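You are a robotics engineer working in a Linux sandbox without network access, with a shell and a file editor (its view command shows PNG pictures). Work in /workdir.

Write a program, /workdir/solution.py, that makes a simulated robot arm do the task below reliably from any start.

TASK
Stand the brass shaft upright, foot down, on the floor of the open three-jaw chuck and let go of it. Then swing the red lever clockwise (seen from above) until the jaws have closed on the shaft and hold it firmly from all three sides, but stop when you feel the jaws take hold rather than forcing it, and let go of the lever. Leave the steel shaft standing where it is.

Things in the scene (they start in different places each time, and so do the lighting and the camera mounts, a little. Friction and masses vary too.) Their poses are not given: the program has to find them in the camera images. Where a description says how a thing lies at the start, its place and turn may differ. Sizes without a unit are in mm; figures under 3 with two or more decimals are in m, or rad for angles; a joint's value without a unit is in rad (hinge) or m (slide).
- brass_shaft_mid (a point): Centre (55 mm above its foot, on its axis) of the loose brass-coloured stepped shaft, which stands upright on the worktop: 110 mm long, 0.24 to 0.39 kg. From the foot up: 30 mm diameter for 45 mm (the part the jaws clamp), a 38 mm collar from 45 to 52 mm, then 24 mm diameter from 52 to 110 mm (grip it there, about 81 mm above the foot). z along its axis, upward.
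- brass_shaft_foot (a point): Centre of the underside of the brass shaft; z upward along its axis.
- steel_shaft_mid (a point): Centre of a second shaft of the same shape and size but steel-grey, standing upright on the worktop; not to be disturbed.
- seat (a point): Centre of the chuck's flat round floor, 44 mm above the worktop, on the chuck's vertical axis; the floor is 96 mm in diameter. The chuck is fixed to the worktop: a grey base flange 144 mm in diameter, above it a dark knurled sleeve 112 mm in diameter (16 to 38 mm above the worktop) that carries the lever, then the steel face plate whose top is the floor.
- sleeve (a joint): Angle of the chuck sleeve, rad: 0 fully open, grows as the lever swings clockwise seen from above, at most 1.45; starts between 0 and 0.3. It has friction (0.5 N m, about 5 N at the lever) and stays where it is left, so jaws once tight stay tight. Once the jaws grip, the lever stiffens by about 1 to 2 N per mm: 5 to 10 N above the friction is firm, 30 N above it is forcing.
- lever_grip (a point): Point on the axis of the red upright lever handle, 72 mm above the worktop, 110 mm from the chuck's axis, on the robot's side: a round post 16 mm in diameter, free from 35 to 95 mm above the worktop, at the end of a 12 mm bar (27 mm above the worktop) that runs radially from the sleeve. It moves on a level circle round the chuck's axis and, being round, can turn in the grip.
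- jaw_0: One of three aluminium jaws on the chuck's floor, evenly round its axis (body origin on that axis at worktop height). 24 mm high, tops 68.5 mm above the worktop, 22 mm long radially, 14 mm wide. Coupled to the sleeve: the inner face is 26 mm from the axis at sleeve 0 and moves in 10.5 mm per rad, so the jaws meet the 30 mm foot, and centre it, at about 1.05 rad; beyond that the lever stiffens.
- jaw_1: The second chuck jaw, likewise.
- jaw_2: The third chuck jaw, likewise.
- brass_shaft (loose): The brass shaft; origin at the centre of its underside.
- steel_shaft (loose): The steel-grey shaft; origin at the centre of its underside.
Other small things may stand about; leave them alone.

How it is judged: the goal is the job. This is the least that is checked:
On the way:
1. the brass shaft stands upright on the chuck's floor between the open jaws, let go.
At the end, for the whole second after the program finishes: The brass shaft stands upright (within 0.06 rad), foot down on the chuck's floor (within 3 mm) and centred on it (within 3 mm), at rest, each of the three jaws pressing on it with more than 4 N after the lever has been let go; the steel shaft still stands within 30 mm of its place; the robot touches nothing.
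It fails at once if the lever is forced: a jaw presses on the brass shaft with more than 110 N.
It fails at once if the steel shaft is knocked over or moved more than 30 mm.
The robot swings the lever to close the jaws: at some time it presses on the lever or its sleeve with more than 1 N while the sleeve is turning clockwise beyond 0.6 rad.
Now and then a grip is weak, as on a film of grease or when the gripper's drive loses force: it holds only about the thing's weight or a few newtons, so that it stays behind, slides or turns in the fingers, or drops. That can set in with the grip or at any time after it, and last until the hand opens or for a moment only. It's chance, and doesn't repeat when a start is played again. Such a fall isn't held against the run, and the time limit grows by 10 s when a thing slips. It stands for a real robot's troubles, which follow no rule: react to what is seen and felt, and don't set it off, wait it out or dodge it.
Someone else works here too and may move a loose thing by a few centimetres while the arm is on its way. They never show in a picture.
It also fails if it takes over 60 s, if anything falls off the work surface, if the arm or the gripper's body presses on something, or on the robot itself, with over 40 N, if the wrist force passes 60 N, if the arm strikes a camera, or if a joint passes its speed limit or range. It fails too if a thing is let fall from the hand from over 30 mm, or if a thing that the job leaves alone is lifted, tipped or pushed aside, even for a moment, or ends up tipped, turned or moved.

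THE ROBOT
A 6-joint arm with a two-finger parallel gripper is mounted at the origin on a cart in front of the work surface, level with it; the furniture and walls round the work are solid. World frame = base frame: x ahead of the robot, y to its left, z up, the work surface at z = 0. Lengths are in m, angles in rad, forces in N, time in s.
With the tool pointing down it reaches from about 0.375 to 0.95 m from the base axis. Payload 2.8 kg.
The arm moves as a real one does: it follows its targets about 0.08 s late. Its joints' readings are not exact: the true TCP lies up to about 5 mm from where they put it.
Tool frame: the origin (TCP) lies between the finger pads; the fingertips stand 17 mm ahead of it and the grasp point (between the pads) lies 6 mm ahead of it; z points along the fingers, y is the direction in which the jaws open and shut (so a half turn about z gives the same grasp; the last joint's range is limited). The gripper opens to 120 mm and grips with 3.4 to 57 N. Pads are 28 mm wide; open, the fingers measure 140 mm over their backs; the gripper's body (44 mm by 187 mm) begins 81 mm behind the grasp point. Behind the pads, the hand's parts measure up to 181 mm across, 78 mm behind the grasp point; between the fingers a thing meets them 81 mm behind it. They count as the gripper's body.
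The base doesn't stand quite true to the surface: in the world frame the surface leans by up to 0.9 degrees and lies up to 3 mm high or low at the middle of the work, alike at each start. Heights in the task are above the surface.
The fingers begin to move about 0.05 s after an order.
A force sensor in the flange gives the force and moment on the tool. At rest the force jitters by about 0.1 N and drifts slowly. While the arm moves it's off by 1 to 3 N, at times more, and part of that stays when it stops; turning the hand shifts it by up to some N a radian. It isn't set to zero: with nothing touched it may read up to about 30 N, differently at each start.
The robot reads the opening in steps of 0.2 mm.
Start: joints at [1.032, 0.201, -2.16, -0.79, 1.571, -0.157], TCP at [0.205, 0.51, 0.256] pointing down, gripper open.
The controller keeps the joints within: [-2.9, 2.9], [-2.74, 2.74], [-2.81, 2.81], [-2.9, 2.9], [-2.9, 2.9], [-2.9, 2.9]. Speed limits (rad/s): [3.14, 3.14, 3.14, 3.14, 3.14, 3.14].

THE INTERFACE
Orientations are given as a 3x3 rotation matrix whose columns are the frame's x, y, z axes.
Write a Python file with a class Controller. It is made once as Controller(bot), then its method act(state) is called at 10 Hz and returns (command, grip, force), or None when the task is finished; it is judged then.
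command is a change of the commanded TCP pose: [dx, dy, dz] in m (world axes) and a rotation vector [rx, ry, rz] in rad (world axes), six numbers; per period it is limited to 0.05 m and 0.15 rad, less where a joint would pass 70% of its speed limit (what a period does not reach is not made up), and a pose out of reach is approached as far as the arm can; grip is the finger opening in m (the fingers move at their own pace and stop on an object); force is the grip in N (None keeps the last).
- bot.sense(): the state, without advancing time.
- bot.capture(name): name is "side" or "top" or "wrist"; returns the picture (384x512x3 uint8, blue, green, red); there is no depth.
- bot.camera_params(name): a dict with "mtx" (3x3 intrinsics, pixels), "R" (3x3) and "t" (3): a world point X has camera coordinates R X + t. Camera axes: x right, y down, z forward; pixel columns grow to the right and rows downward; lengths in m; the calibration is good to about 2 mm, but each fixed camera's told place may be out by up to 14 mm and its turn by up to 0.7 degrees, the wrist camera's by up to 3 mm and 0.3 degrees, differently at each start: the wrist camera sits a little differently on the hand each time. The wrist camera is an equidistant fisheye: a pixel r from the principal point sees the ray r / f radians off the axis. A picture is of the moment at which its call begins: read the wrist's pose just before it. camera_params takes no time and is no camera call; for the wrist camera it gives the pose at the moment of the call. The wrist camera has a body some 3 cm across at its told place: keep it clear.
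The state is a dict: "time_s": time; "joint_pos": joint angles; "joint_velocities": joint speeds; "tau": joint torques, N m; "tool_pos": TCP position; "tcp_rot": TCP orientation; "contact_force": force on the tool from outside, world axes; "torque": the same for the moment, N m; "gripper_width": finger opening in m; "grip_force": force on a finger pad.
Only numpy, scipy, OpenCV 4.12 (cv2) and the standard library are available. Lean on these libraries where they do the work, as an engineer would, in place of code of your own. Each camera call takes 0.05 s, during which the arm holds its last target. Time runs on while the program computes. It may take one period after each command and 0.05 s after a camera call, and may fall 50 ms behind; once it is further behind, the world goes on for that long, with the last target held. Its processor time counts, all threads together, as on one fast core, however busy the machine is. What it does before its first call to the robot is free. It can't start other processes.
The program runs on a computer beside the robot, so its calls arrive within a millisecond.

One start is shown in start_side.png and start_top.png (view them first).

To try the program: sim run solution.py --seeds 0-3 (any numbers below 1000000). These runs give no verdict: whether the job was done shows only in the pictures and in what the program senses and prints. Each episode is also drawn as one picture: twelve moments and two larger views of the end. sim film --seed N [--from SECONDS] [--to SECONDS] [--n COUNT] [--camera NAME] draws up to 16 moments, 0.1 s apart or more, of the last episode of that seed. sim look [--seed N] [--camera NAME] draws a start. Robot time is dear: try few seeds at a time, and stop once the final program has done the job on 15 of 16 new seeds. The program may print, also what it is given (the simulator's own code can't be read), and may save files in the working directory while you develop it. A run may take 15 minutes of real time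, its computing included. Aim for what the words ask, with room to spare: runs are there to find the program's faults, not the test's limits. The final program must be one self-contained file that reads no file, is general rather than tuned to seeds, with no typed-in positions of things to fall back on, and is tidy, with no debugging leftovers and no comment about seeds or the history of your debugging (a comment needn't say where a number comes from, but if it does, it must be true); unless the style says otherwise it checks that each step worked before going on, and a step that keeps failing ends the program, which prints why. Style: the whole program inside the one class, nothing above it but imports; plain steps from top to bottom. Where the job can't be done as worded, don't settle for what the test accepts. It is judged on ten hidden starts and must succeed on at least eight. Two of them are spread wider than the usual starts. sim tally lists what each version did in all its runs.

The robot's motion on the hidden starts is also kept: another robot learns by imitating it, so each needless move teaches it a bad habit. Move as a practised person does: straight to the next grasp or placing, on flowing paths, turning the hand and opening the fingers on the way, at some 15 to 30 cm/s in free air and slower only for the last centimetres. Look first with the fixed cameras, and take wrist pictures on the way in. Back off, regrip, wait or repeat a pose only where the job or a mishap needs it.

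View /workdir/start_side.png

View /workdir/start_top.png

```bash
cd /workdir; ls -la; sim --help; sim run --help; sim look --help; sim film --help; nproc; python3 -V
```

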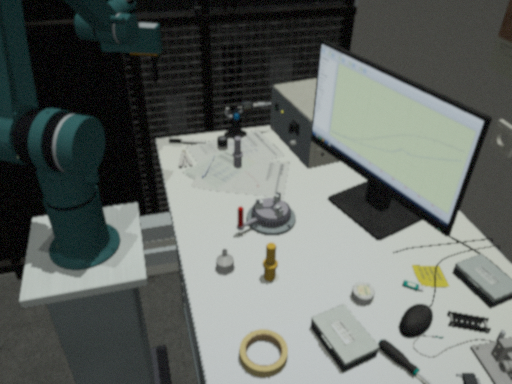

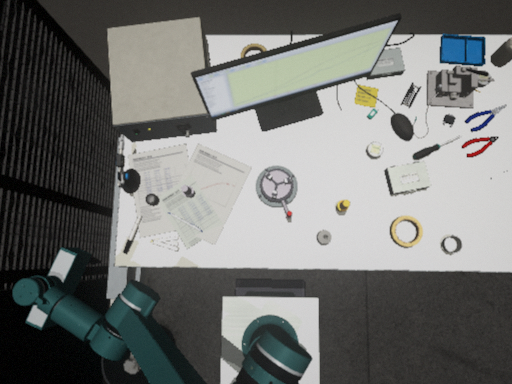

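```text
total 628
drwxr-xr-x  3 agent agent   4096 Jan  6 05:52 .
drwxr-xr-x 23 root  root    4096 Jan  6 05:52 ..
drwxr-xr-x  2 agent agent   4096 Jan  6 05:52 pics
-rw-r--r--  1 agent agent 320772 Jan  1  1970 start_side.png
-rw-r--r--  1 agent agent 305690 Jan  1  1970 start_top.png
usage: sim [-h] {run,look,film,tally} ...

positional arguments:
  {run,look,film,tally}

options:
  -h, --help            show this help message and exit
usage: sim run [-h] [--seeds SEEDS] [--film] program

positional arguments:
  program

options:
  -h, --help     show this help message and exit
  --seeds SEEDS
  --film
usage: sim look [-h] [--seed SEED] [--camera CAMERA]

options:
  -h, --help       show this help message and exit
  --seed SEED
  --camera CAMERA
usage: sim film [-h] [--seed SEED] [--from START] [--to STOP] [--n N]
                [--camera CAMERA]

options:
  -h, --help       show this help message and exit
  --seed SEED
  --from START
  --to STOP
  --n N
  --camera CAMERA
4
Python 3.13.15
```

```bash
cd /workdir; mkdir -p data; cat > probe.py <<'E'
import numpy as np, cv2, pickle, os, time
class Controller:
    def __init__(s,bot): s.bot=bot
    def act(s,st):
        d={'st':st}
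        for n in ('side','top','wrist'):
            d[n]=(s.bot.camera_params(n),s.bot.capture(n))
        fn='data/start_%d.pkl'%time.time_ns()
        pickle.dump(d,open(fn,'wb'))
        np.set_printoptions(precision=4,suppress=True)
        print(fn); print(st)
        for n in ('side','top','wrist'):
            p=d[n][0]; print(n,p,-np.array(p['R']).T@p['t'])
        return None
E
sim run probe.py --seeds 0-1; ls data pics; sim look --seed 2; sim look --seed 2 --camera wrist; sim tally
```

```text
seed 0: ran (1.45 s)
  peaks (forces smoothed over 0.04 s; joint_speed as a share of its limit): {'wrist_N': 0.26, 'joint_speed': 0.0}
  printed:
    data/start_1799215650242779688.pkl
    {'time_s': 0.0, 'joint_pos': array([ 1.0315,  0.2009, -2.167 , -0.7857,  1.5707, -0.1574]), 'joint_velocities': array([-0.0003,  0.0004, -0.0014,  0.0006, -0.0013, -0.0002]), 'tau': array([  0.3069, -41.4319,  15.2695,  -3.8208,   0.0113,   0.0062]), 'tool_pos': array([0.2028, 0.5067, 0.2515]), 'tcp_rot': array([[ 0.3726,  0.928 , -0.0058],
           [ 0.9279, -0.3727, -0.0099],
           [-0.0113, -0.0017, -0.9999]]), 'contact_force': array([  4.1161,   7.3583, -12.2899]), 'torque': array([ 0.1797, -0.2358, -0.0803]), 'grip_force': 0.0, 'gripper_width': 0.120048}
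    side {'mtx': array([[468.277 ,   0.    , 255.4565],
           [  0.    , 468.277 , 190.2124],
           [  0.    ,   0.    ,   1.    ]]), 'R': array([[ 0.9523, -0.3048, -0.0124],
           [-0.1907, -0.563 , -0.8041],
           [ 0.2381,  0.7682, -0.5943]]), 't': array([-0.4393,  0.1548,  1.2287])} [ 0.1554 -0.9906  0.8492]
    top {'mtx': array([[402.5228,   0.    , 259.0828],
           [  0.    , 402.5228, 191.9876],
           [  0.    ,   0.    ,   1.    ]]), 'R': array([[-0.0031, -1.    ,  0.0062],
           [-0.9855,  0.002 , -0.1694],
           [ 0.1694, -0.0066, -0.9855]]), 't': array([0.0397, 0.4988, 1.3071])} [0.2703 0.0473 1.3724]
    wrist {'mtx': array([[297.3186,   0.    , 257.2142],
           [  0.    , 297.3186, 188.0273],
           [  0.    ,   0.    ,   1.    ]]), 'R': array([[ 0.9281, -0.3724, -0.0024],
           [-0.3569, -0.8912,  0.2799],
           [-0.1063, -0.2589, -0.96  ]]), 't': array([-0.023 ,  0.4865,  0.556 ])} [0.2541 0.569  0.3976]
seed 1: ran (1.45 s)
  peaks (forces smoothed over 0.04 s; joint_speed as a share of its limit): {'wrist_N': 0.26, 'joint_speed': 0.0}
  printed:
    data/start_1799215650436953235.pkl
    {'time_s': 0.0, 'joint_pos': array([ 1.0315,  0.201 , -2.167 , -0.7857,  1.5707, -0.1574]), 'joint_velocities': array([-0.0008,  0.0008, -0.0013,  0.0009,  0.0003,  0.0005]), 'tau': array([  0.3102, -41.4524,  15.2772,  -3.8185,   0.0286,   0.0145]), 'tool_pos': array([0.2028, 0.5067, 0.2514]), 'tcp_rot': array([[ 0.3727,  0.9279, -0.0058],
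           [ 0.9279, -0.3727, -0.0099],
           [-0.0113, -0.0017, -0.9999]]), 'contact_force': array([ 0.9431, -7.409 , -3.1798]), 'torque': array([-0.0732,  0.0324, -0.0864]), 'grip_force': 0.0, 'gripper_width': 0.120048}
    side {'mtx': array([[468.277 ,   0.    , 255.4565],
           [  0.    , 468.277 , 190.2124],
           [  0.    ,   0.    ,   1.    ]]), 'R': array([[ 0.9569, -0.2904,  0.0021],
           [-0.1794, -0.5966, -0.7822],
           [ 0.2284,  0.7481, -0.623 ]]), 't': array([-0.4537,  0.1259,  1.2427])} [ 0.1729 -0.9863  0.8736]
    top {'mtx': array([[402.5228,   0.    , 259.0828],
           [  0.    , 402.5228, 191.9876],
           [  0.    ,   0.    ,   1.    ]]), 'R': array([[-0.0189, -0.9998,  0.0033],
           [-0.9891,  0.0182, -0.1459],
           [ 0.1458, -0.006 , -0.9893]]), 't': array([0.04  , 0.4554, 1.3092])} [0.2603 0.0395 1.3615]
    wrist {'mtx': array([[297.3186,   0.    , 257.2142],
           [  0.    , 297.3186, 188.0273],
           [  0.    ,   0.    ,   1.    ]]), 'R': array([[ 0.9281, -0.3724, -0.0024],
           [-0.3569, -0.8912,  0.2799],
           [-0.1063, -0.2589, -0.96  ]]), 't': array([-0.023 ,  0.4865,  0.556 ])} [0.2541 0.569  0.3976]
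2 run
data:
start_1799215650242779688.pkl
start_1799215650436953235.pkl

pics:
picture: /workdir/pics/look_1.png
picture: /workdir/pics/look_2.png
version 1, probe.py: 2 runs, on seeds 0-1; peak wrist force 0 N, highest fall 0 mm, largest shift of a thing to be left alone 0 mm
The program as it stands hasn't run.
```

```bash
cd /workdir; sed -i 's/print(fn); print(st)/print(fn); return None/' probe.py; sim run probe.py --seeds 2-17 > o.txt; grep -E "^seed|data/" o.txt | paste - - | awk '{gsub(":","",$2); print "mv",$NF,"data/s"$2".pkl"}' | sh; mv data/start_1799215650242779688.pkl data/s0.pkl; mv data/start_*.pkl data/s1.pkl; ls data
cat > m.py <<'E'
import pickle,cv2,numpy as np
D=[pickle.load(open(f'data/s{i}.pkl','rb')) for i in range(18)]
for n in('top','side'):
  for k in range(2):
    cv2.imwrite(f'pics/m_{n}{k}.png',np.vstack([np.hstack([D[k*9+r*3+c][n][1] for c in range(3)]) for r in range(3)]))
E
python3 m.py
```

View /workdir/pics/m_top0.png

View /workdir/pics/m_side0.png

View /workdir/pics/m_top1.png

View /workdir/pics/look_2.png

```text
s0.pkl
s1.pkl
s10.pkl
s11.pkl
s12.pkl
s13.pkl
s14.pkl
s15.pkl
s16.pkl
s17.pkl
s2.pkl
s3.pkl
s4.pkl
s5.pkl
s6.pkl
s7.pkl
s8.pkl
s9.pkl
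```

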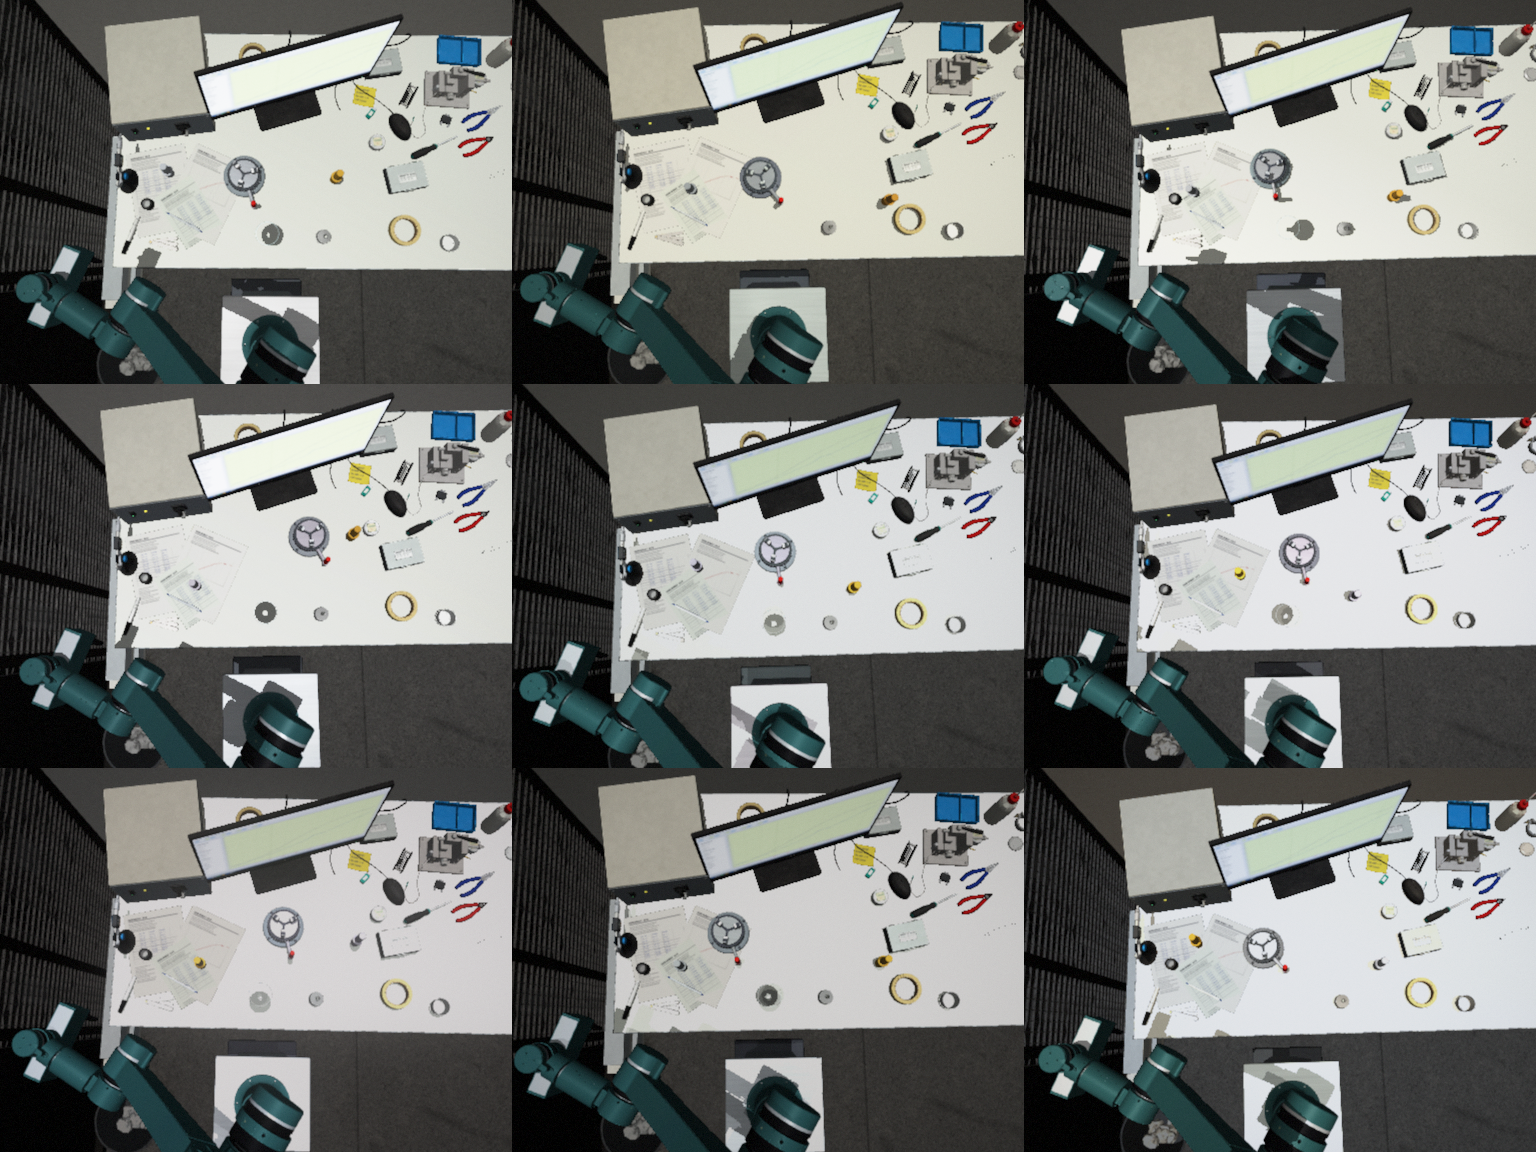

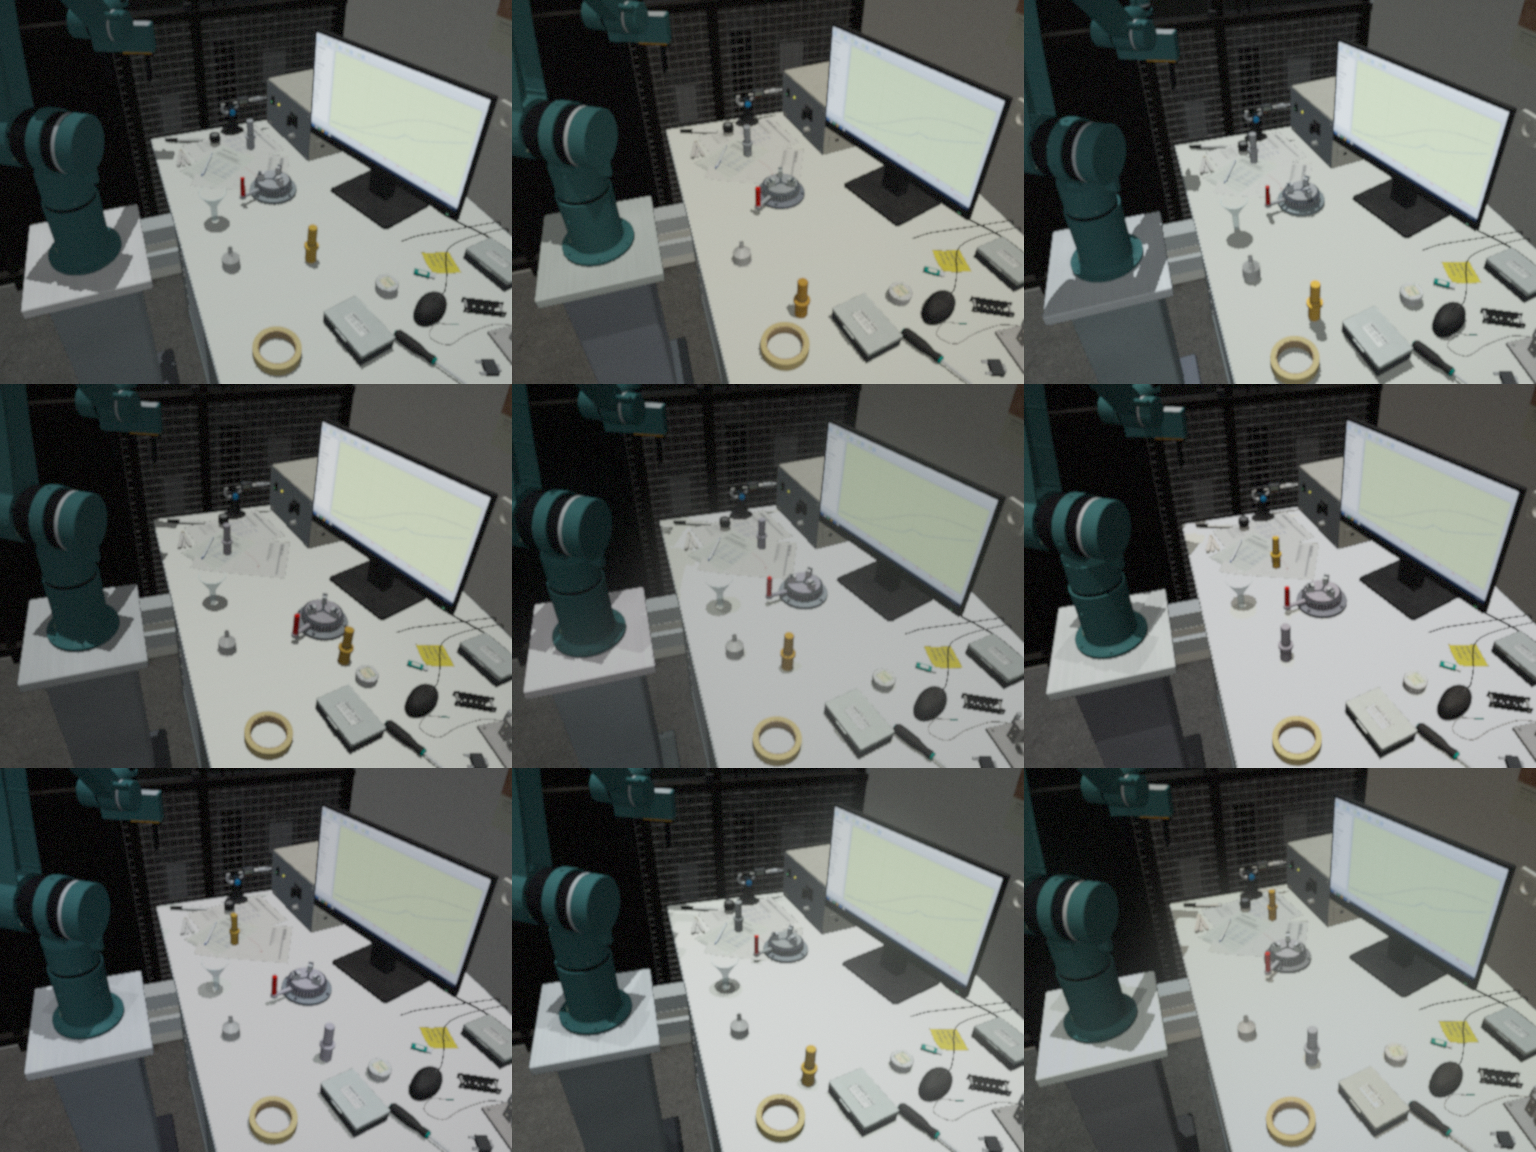

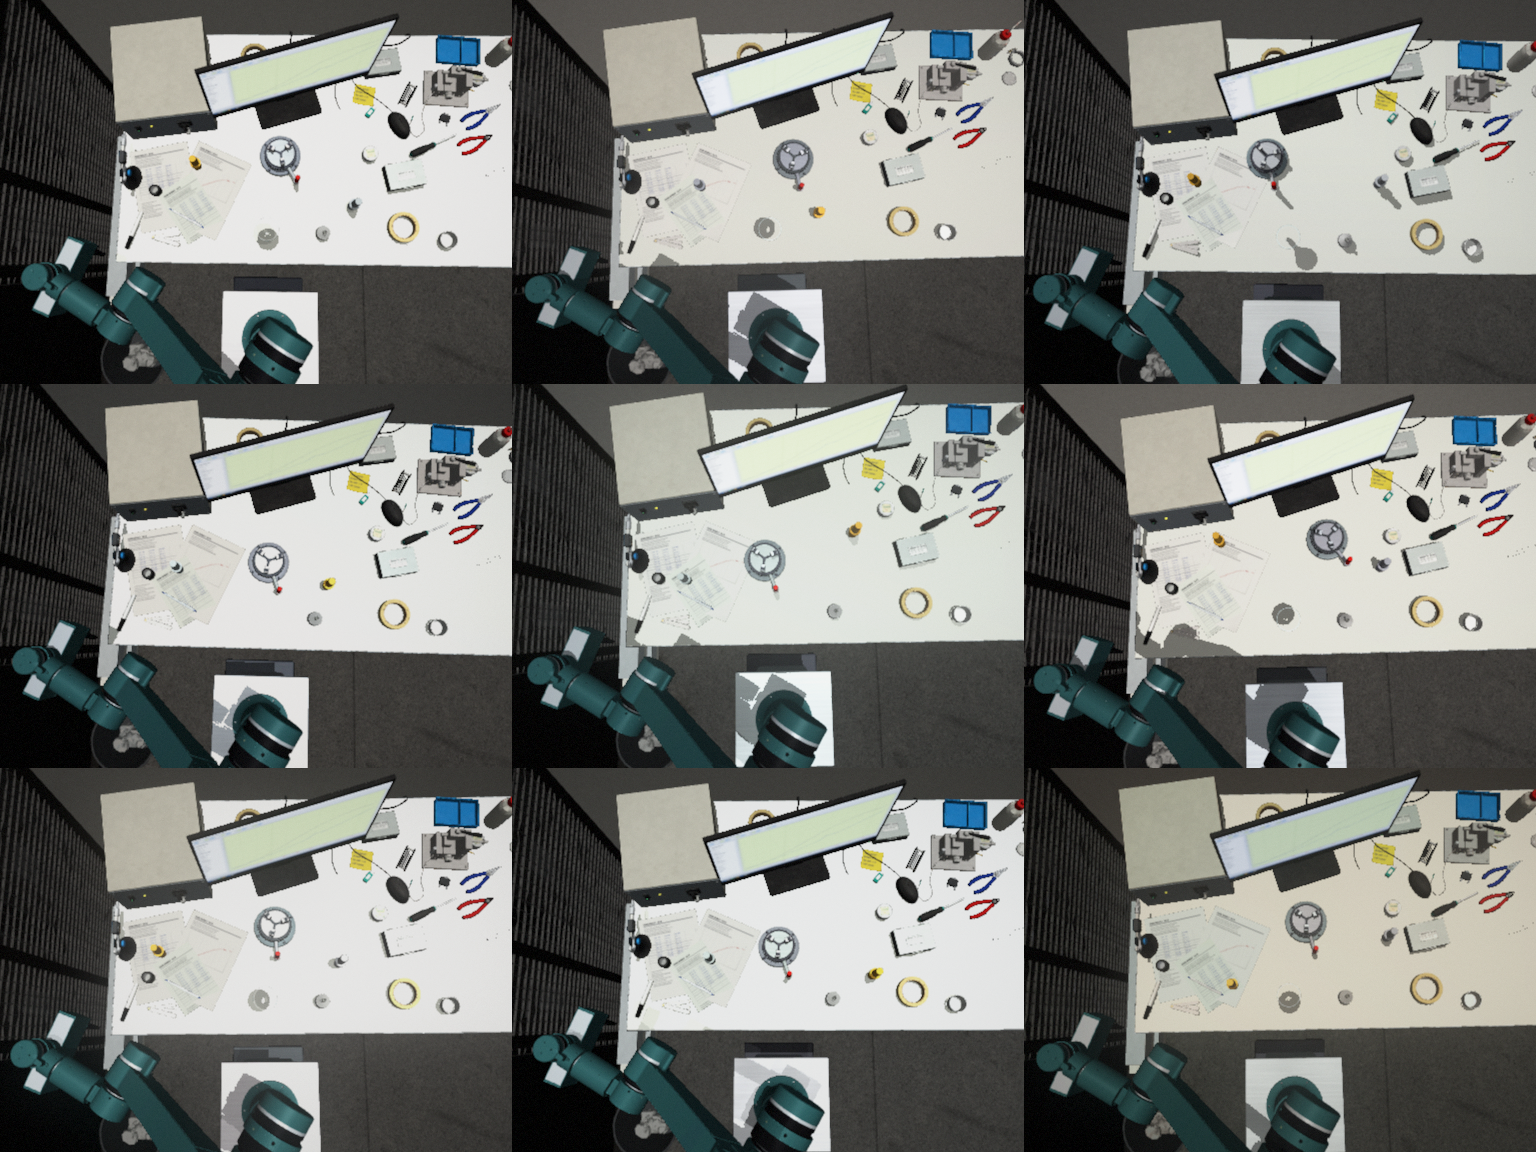

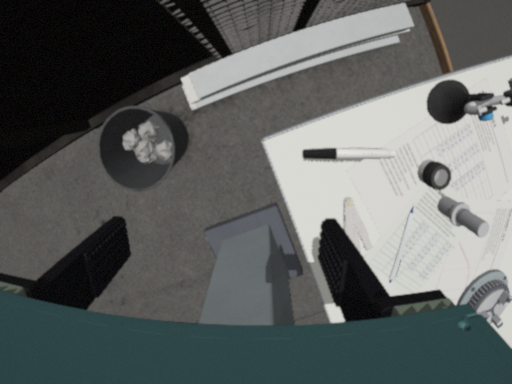

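```bash
cd /workdir; cat > m.py <<'E'
import pickle,cv2,numpy as np
D=[pickle.load(open(f'data/s{i}.pkl','rb')) for i in range(18)]
rows=[]
for i in (0,3,8):
    a=D[i]['top'][1][110:270,130:420]; b=D[i]['side'][1][100:330,160:400]
    rows.append(np.hstack([cv2.resize(a,(870,480),interpolation=cv2.INTER_CUBIC),cv2.resize(b,(500,480),interpolation=cv2.INTER_CUBIC)]))
cv2.imwrite('pics/z.png',np.vstack(rows))
np.set_printoptions(precision=4,suppress=True)
for d in D[:4]:
    p=d['wrist'][0]; st=d['st']; R=st['tcp_rot']; c=-p['R'].T@p['t']
    print(R.T@(c-st['tool_pos']), (R.T@p['R'].T).ravel())
E
python3 m.py
```

View /workdir/pics/z.png

```text
[ 0.0752  0.0241 -0.147 ] [ 0.0004 -0.9631 -0.269   1.      0.0005 -0.0005  0.0006 -0.269   0.9631]
[ 0.0752  0.0241 -0.147 ] [ 0.0004 -0.9631 -0.269   1.      0.0005 -0.0005  0.0006 -0.269   0.9631]
[ 0.0752  0.0241 -0.147 ] [ 0.0004 -0.9631 -0.269   1.      0.0005 -0.0005  0.0007 -0.269   0.9631]
[ 0.0752  0.0241 -0.147 ] [ 0.0004 -0.9631 -0.269   1.      0.0005 -0.0005  0.0006 -0.269   0.9631]
```

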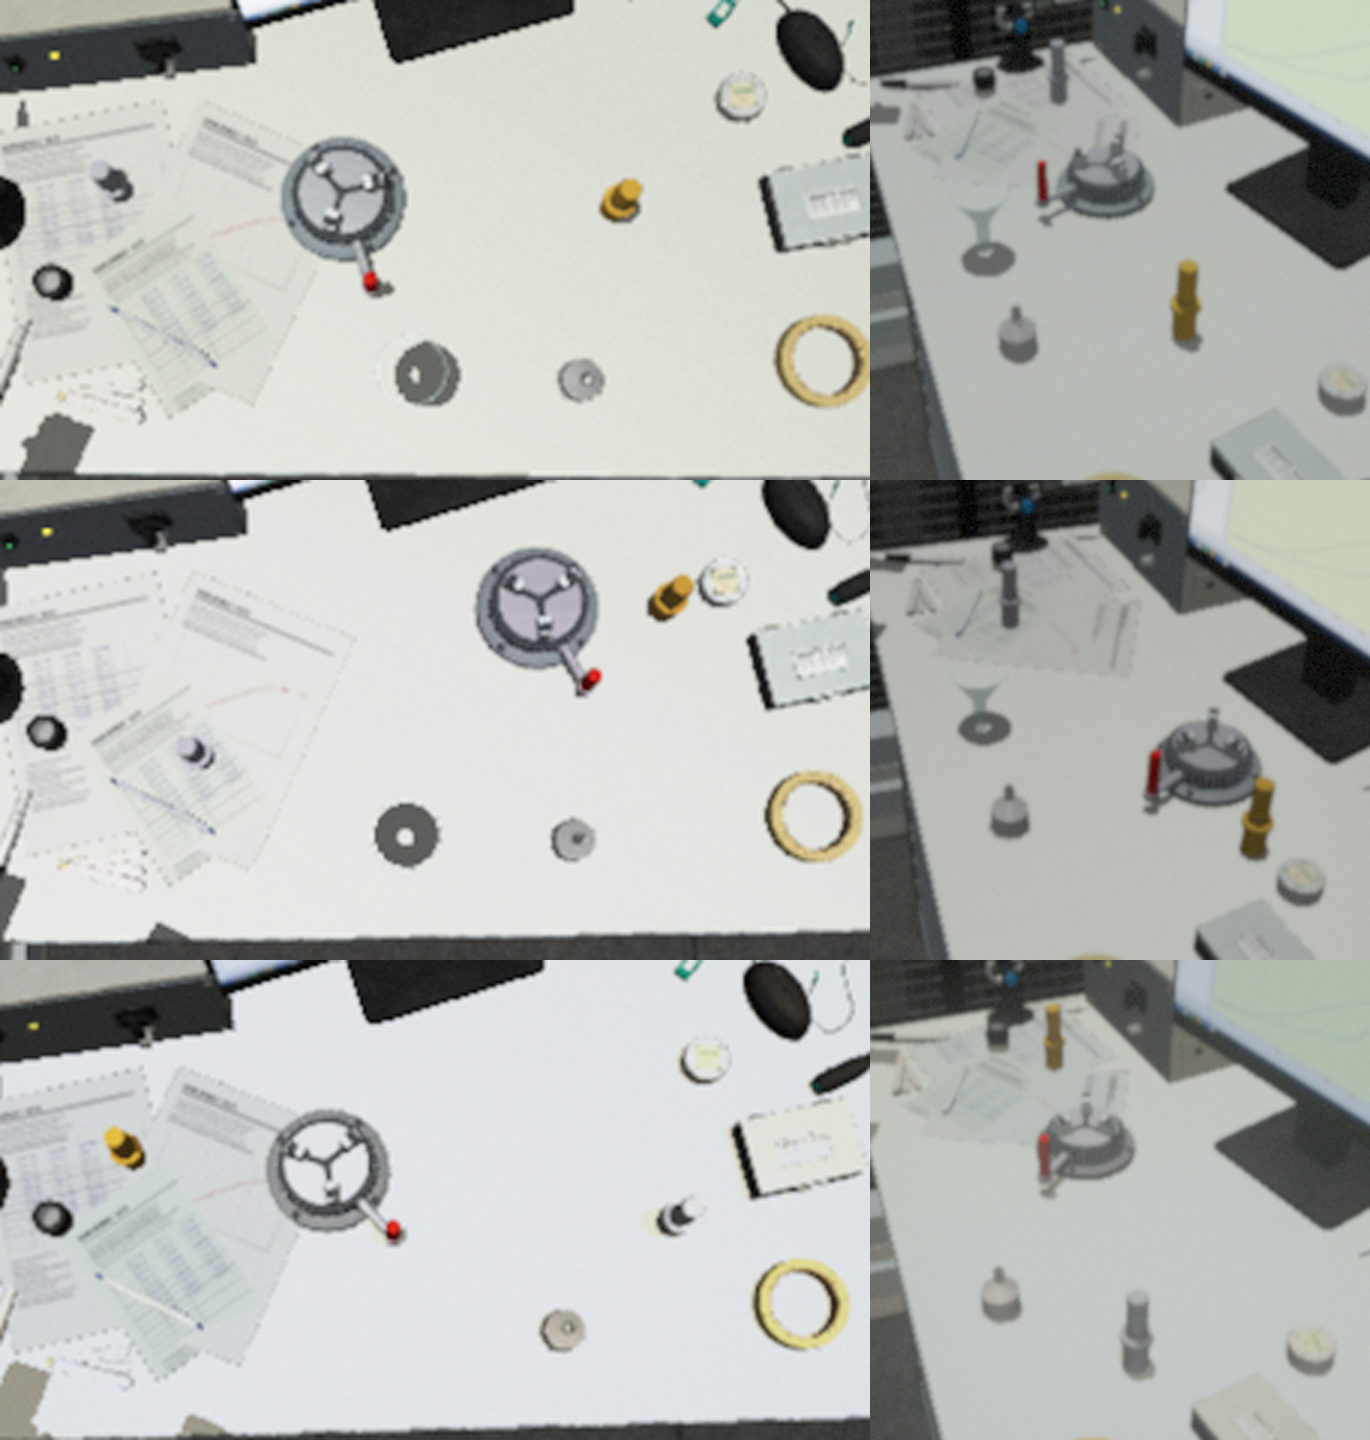

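```bash
cd /workdir; cat > m.py <<'E'
import pickle,cv2,numpy as np
np.set_printoptions(precision=3,suppress=True)
D=[pickle.load(open(f'data/s{i}.pkl','rb')) for i in range(18)]
def tri(d,a,b):
    P=[d[n][0]['mtx']@np.c_[d[n][0]['R'],d[n][0]['t']] for n in('top','side')]
    X=cv2.triangulatePoints(P[0],P[1],np.array(a,float),np.array(b,float)).ravel(); return X[:3]/X[3]
d=D[0]
for n,a,b in [('mon TL',(196,72),(317,33)),('mon BL',(212,117),(311,133)),('mon TR',(401,17),(495,98)),('box',(214,119),(309,128)),('funnel',(268,235),(213,198)),('bottle',(325,237),(230,248)),('chuck',(244,174),(274,182)),('hands',(122,160),(228,104))]: print(n,tri(d,a,b))
for i,d in enumerate(D):
  for n in('top','side'):
    hsv=cv2.cvtColor(d[n][1],cv2.COLOR_BGR2HSV)
    out=[]
    for nm,m in (('B',cv2.inRange(hsv,(10,110,45),(33,255,255))),('R',cv2.inRange(hsv,(0,110,45),(7,255,255))|cv2.inRange(hsv,(170,110,45),(180,255,255)))):
        k,l,s,c=cv2.connectedComponentsWithStats(m)
        for j in range(1,k):
            if s[j,4]>15 and 130<c[j][0]<400 and 110<c[j][1]<330: out.append(f"{nm}{c[j].astype(int)} a{s[j,4]} {np.median(hsv[l==j],0).astype(int)}")
    print(i,n,*out)
E
python3 m.py
```

```text
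mon TL [0.722 0.202 0.428]
mon BL [0.721 0.196 0.114]
mon TR [ 0.872 -0.317  0.44 ]
box [0.707 0.186 0.139]
funnel [0.348 0.011 0.077]
bottle [ 0.344 -0.175  0.059]
chuck [0.556 0.091 0.03 ]
hands [0.548 0.483 0.115]
0 top B[336 176] a124 [ 21 176 169] R[253 203] a26 [  1 213 181]
0 side B[311 244] a320 [ 22 156  99] R[242 186] a59 [  2 152 101]
1 top B[377 198] a136 [ 18 184 111] B[384 217] a47 [ 22 113 147] R[268 200] a20 [  1 228 196]
1 side B[289 298] a411 [ 20 167 115] R[245 195] a82 [  2 188 124]
2 top B[370 195] a130 [ 19 182 181] R[251 196] a24 [  1 203 167]
2 side B[290 301] a395 [ 21 161 117] R[243 194] a56 [  1 146 106]
3 top B[353 148] a131 [ 20 176 142] R[326 176] a28 [  1 215 139]
3 side B[345 262] a341 [ 21 164  81] R[295 239] a81 [  1 197  86]
4 top B[341 202] a118 [ 23 177 181] R[267 195] a24 [  1 215 193]
4 side B[276 252] a44 [ 21 137 171] B[275 271] a57 [ 21 125 137] R[256 200] a32 [  1 120 103]
5 top B[215 189] a92 [ 26 168 193] R[282 196] a20 [  1 214 177]
5 side B[251 168] a186 [ 21 170 106] R[262 211] a68 [  2 171 104]
6 top B[198 193] a74 [ 23 142 189]
6 side B[233 160] a172 [ 22 159  99] R[273 216] a64 [  2 189 108]
7 top B[371 192] a134 [ 21 179 137] R[224 191] a27 [  1 210 157]
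7 side B[296 299] a302 [ 22 128 111] R[243 174] a22 [  2 131 108]
8 top B[171 172] a115 [ 21 182 139] R[260 199] a22 [  1 213 191]
8 side B[247 128] a53 [ 21 121 111] B[247 139] a30 [ 20 117 118] R[243 186] a22 [  2 131 152]
9 top B[194 162] a114 [ 21 177 135] R[296 178] a23 [  1 215 168]
9 side B[261 137] a17 [ 22 125 150] B[262 152] a22 [ 21 121 136]
10 top B[306 211] a95 [ 20 156 214] R[288 185] a21 [  1 166 184]
10 side
11 top B[169 179] a119 [ 20 181 103] R[249 184] a29 [  1 210 134]
11 side B[249 137] a55 [ 21 122 124] B[250 150] a31 [ 21 112 125]
12 top B[328 199] a106 [ 26 156 184] R[278 205] a20 [  1 209 188]
12 side B[272 258] a300 [ 21 161  99] R[243 214] a46 [  1 194  90]
13 top B[343 144] a89 [ 21 145 184] R[263 203] a18 [  1 170 214]
13 side B[334 253] a320 [ 22 160 105] R[231 202] a58 [  1 179 113]
14 top B[194 155] a120 [ 19 184 166] R[324 176] a30 [  1 221 135]
14 side B[278 147] a193 [ 21 169 118] R[298 238] a116 [  1 203 122]
15 top B[157 182] a86 [ 23 148 205] R[277 185] a16 [  1 159 219]
15 side B[232 137] a228 [ 21 170 101] R[261 206] a55 [  1 176 105]
16 top B[362 205] a122 [ 24 169 153] R[276 205] a21 [  1 219 210]
16 side B[276 280] a375 [ 22 172  98] R[246 199] a55 [  1 187  93]
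17 top B[207 215] a84 [ 22 152 190] R[291 180] a22 [  2 167 171]
17 side B[220 164] a209 [ 20 171 116] R[279 209] a75 [  2 179 114]
```

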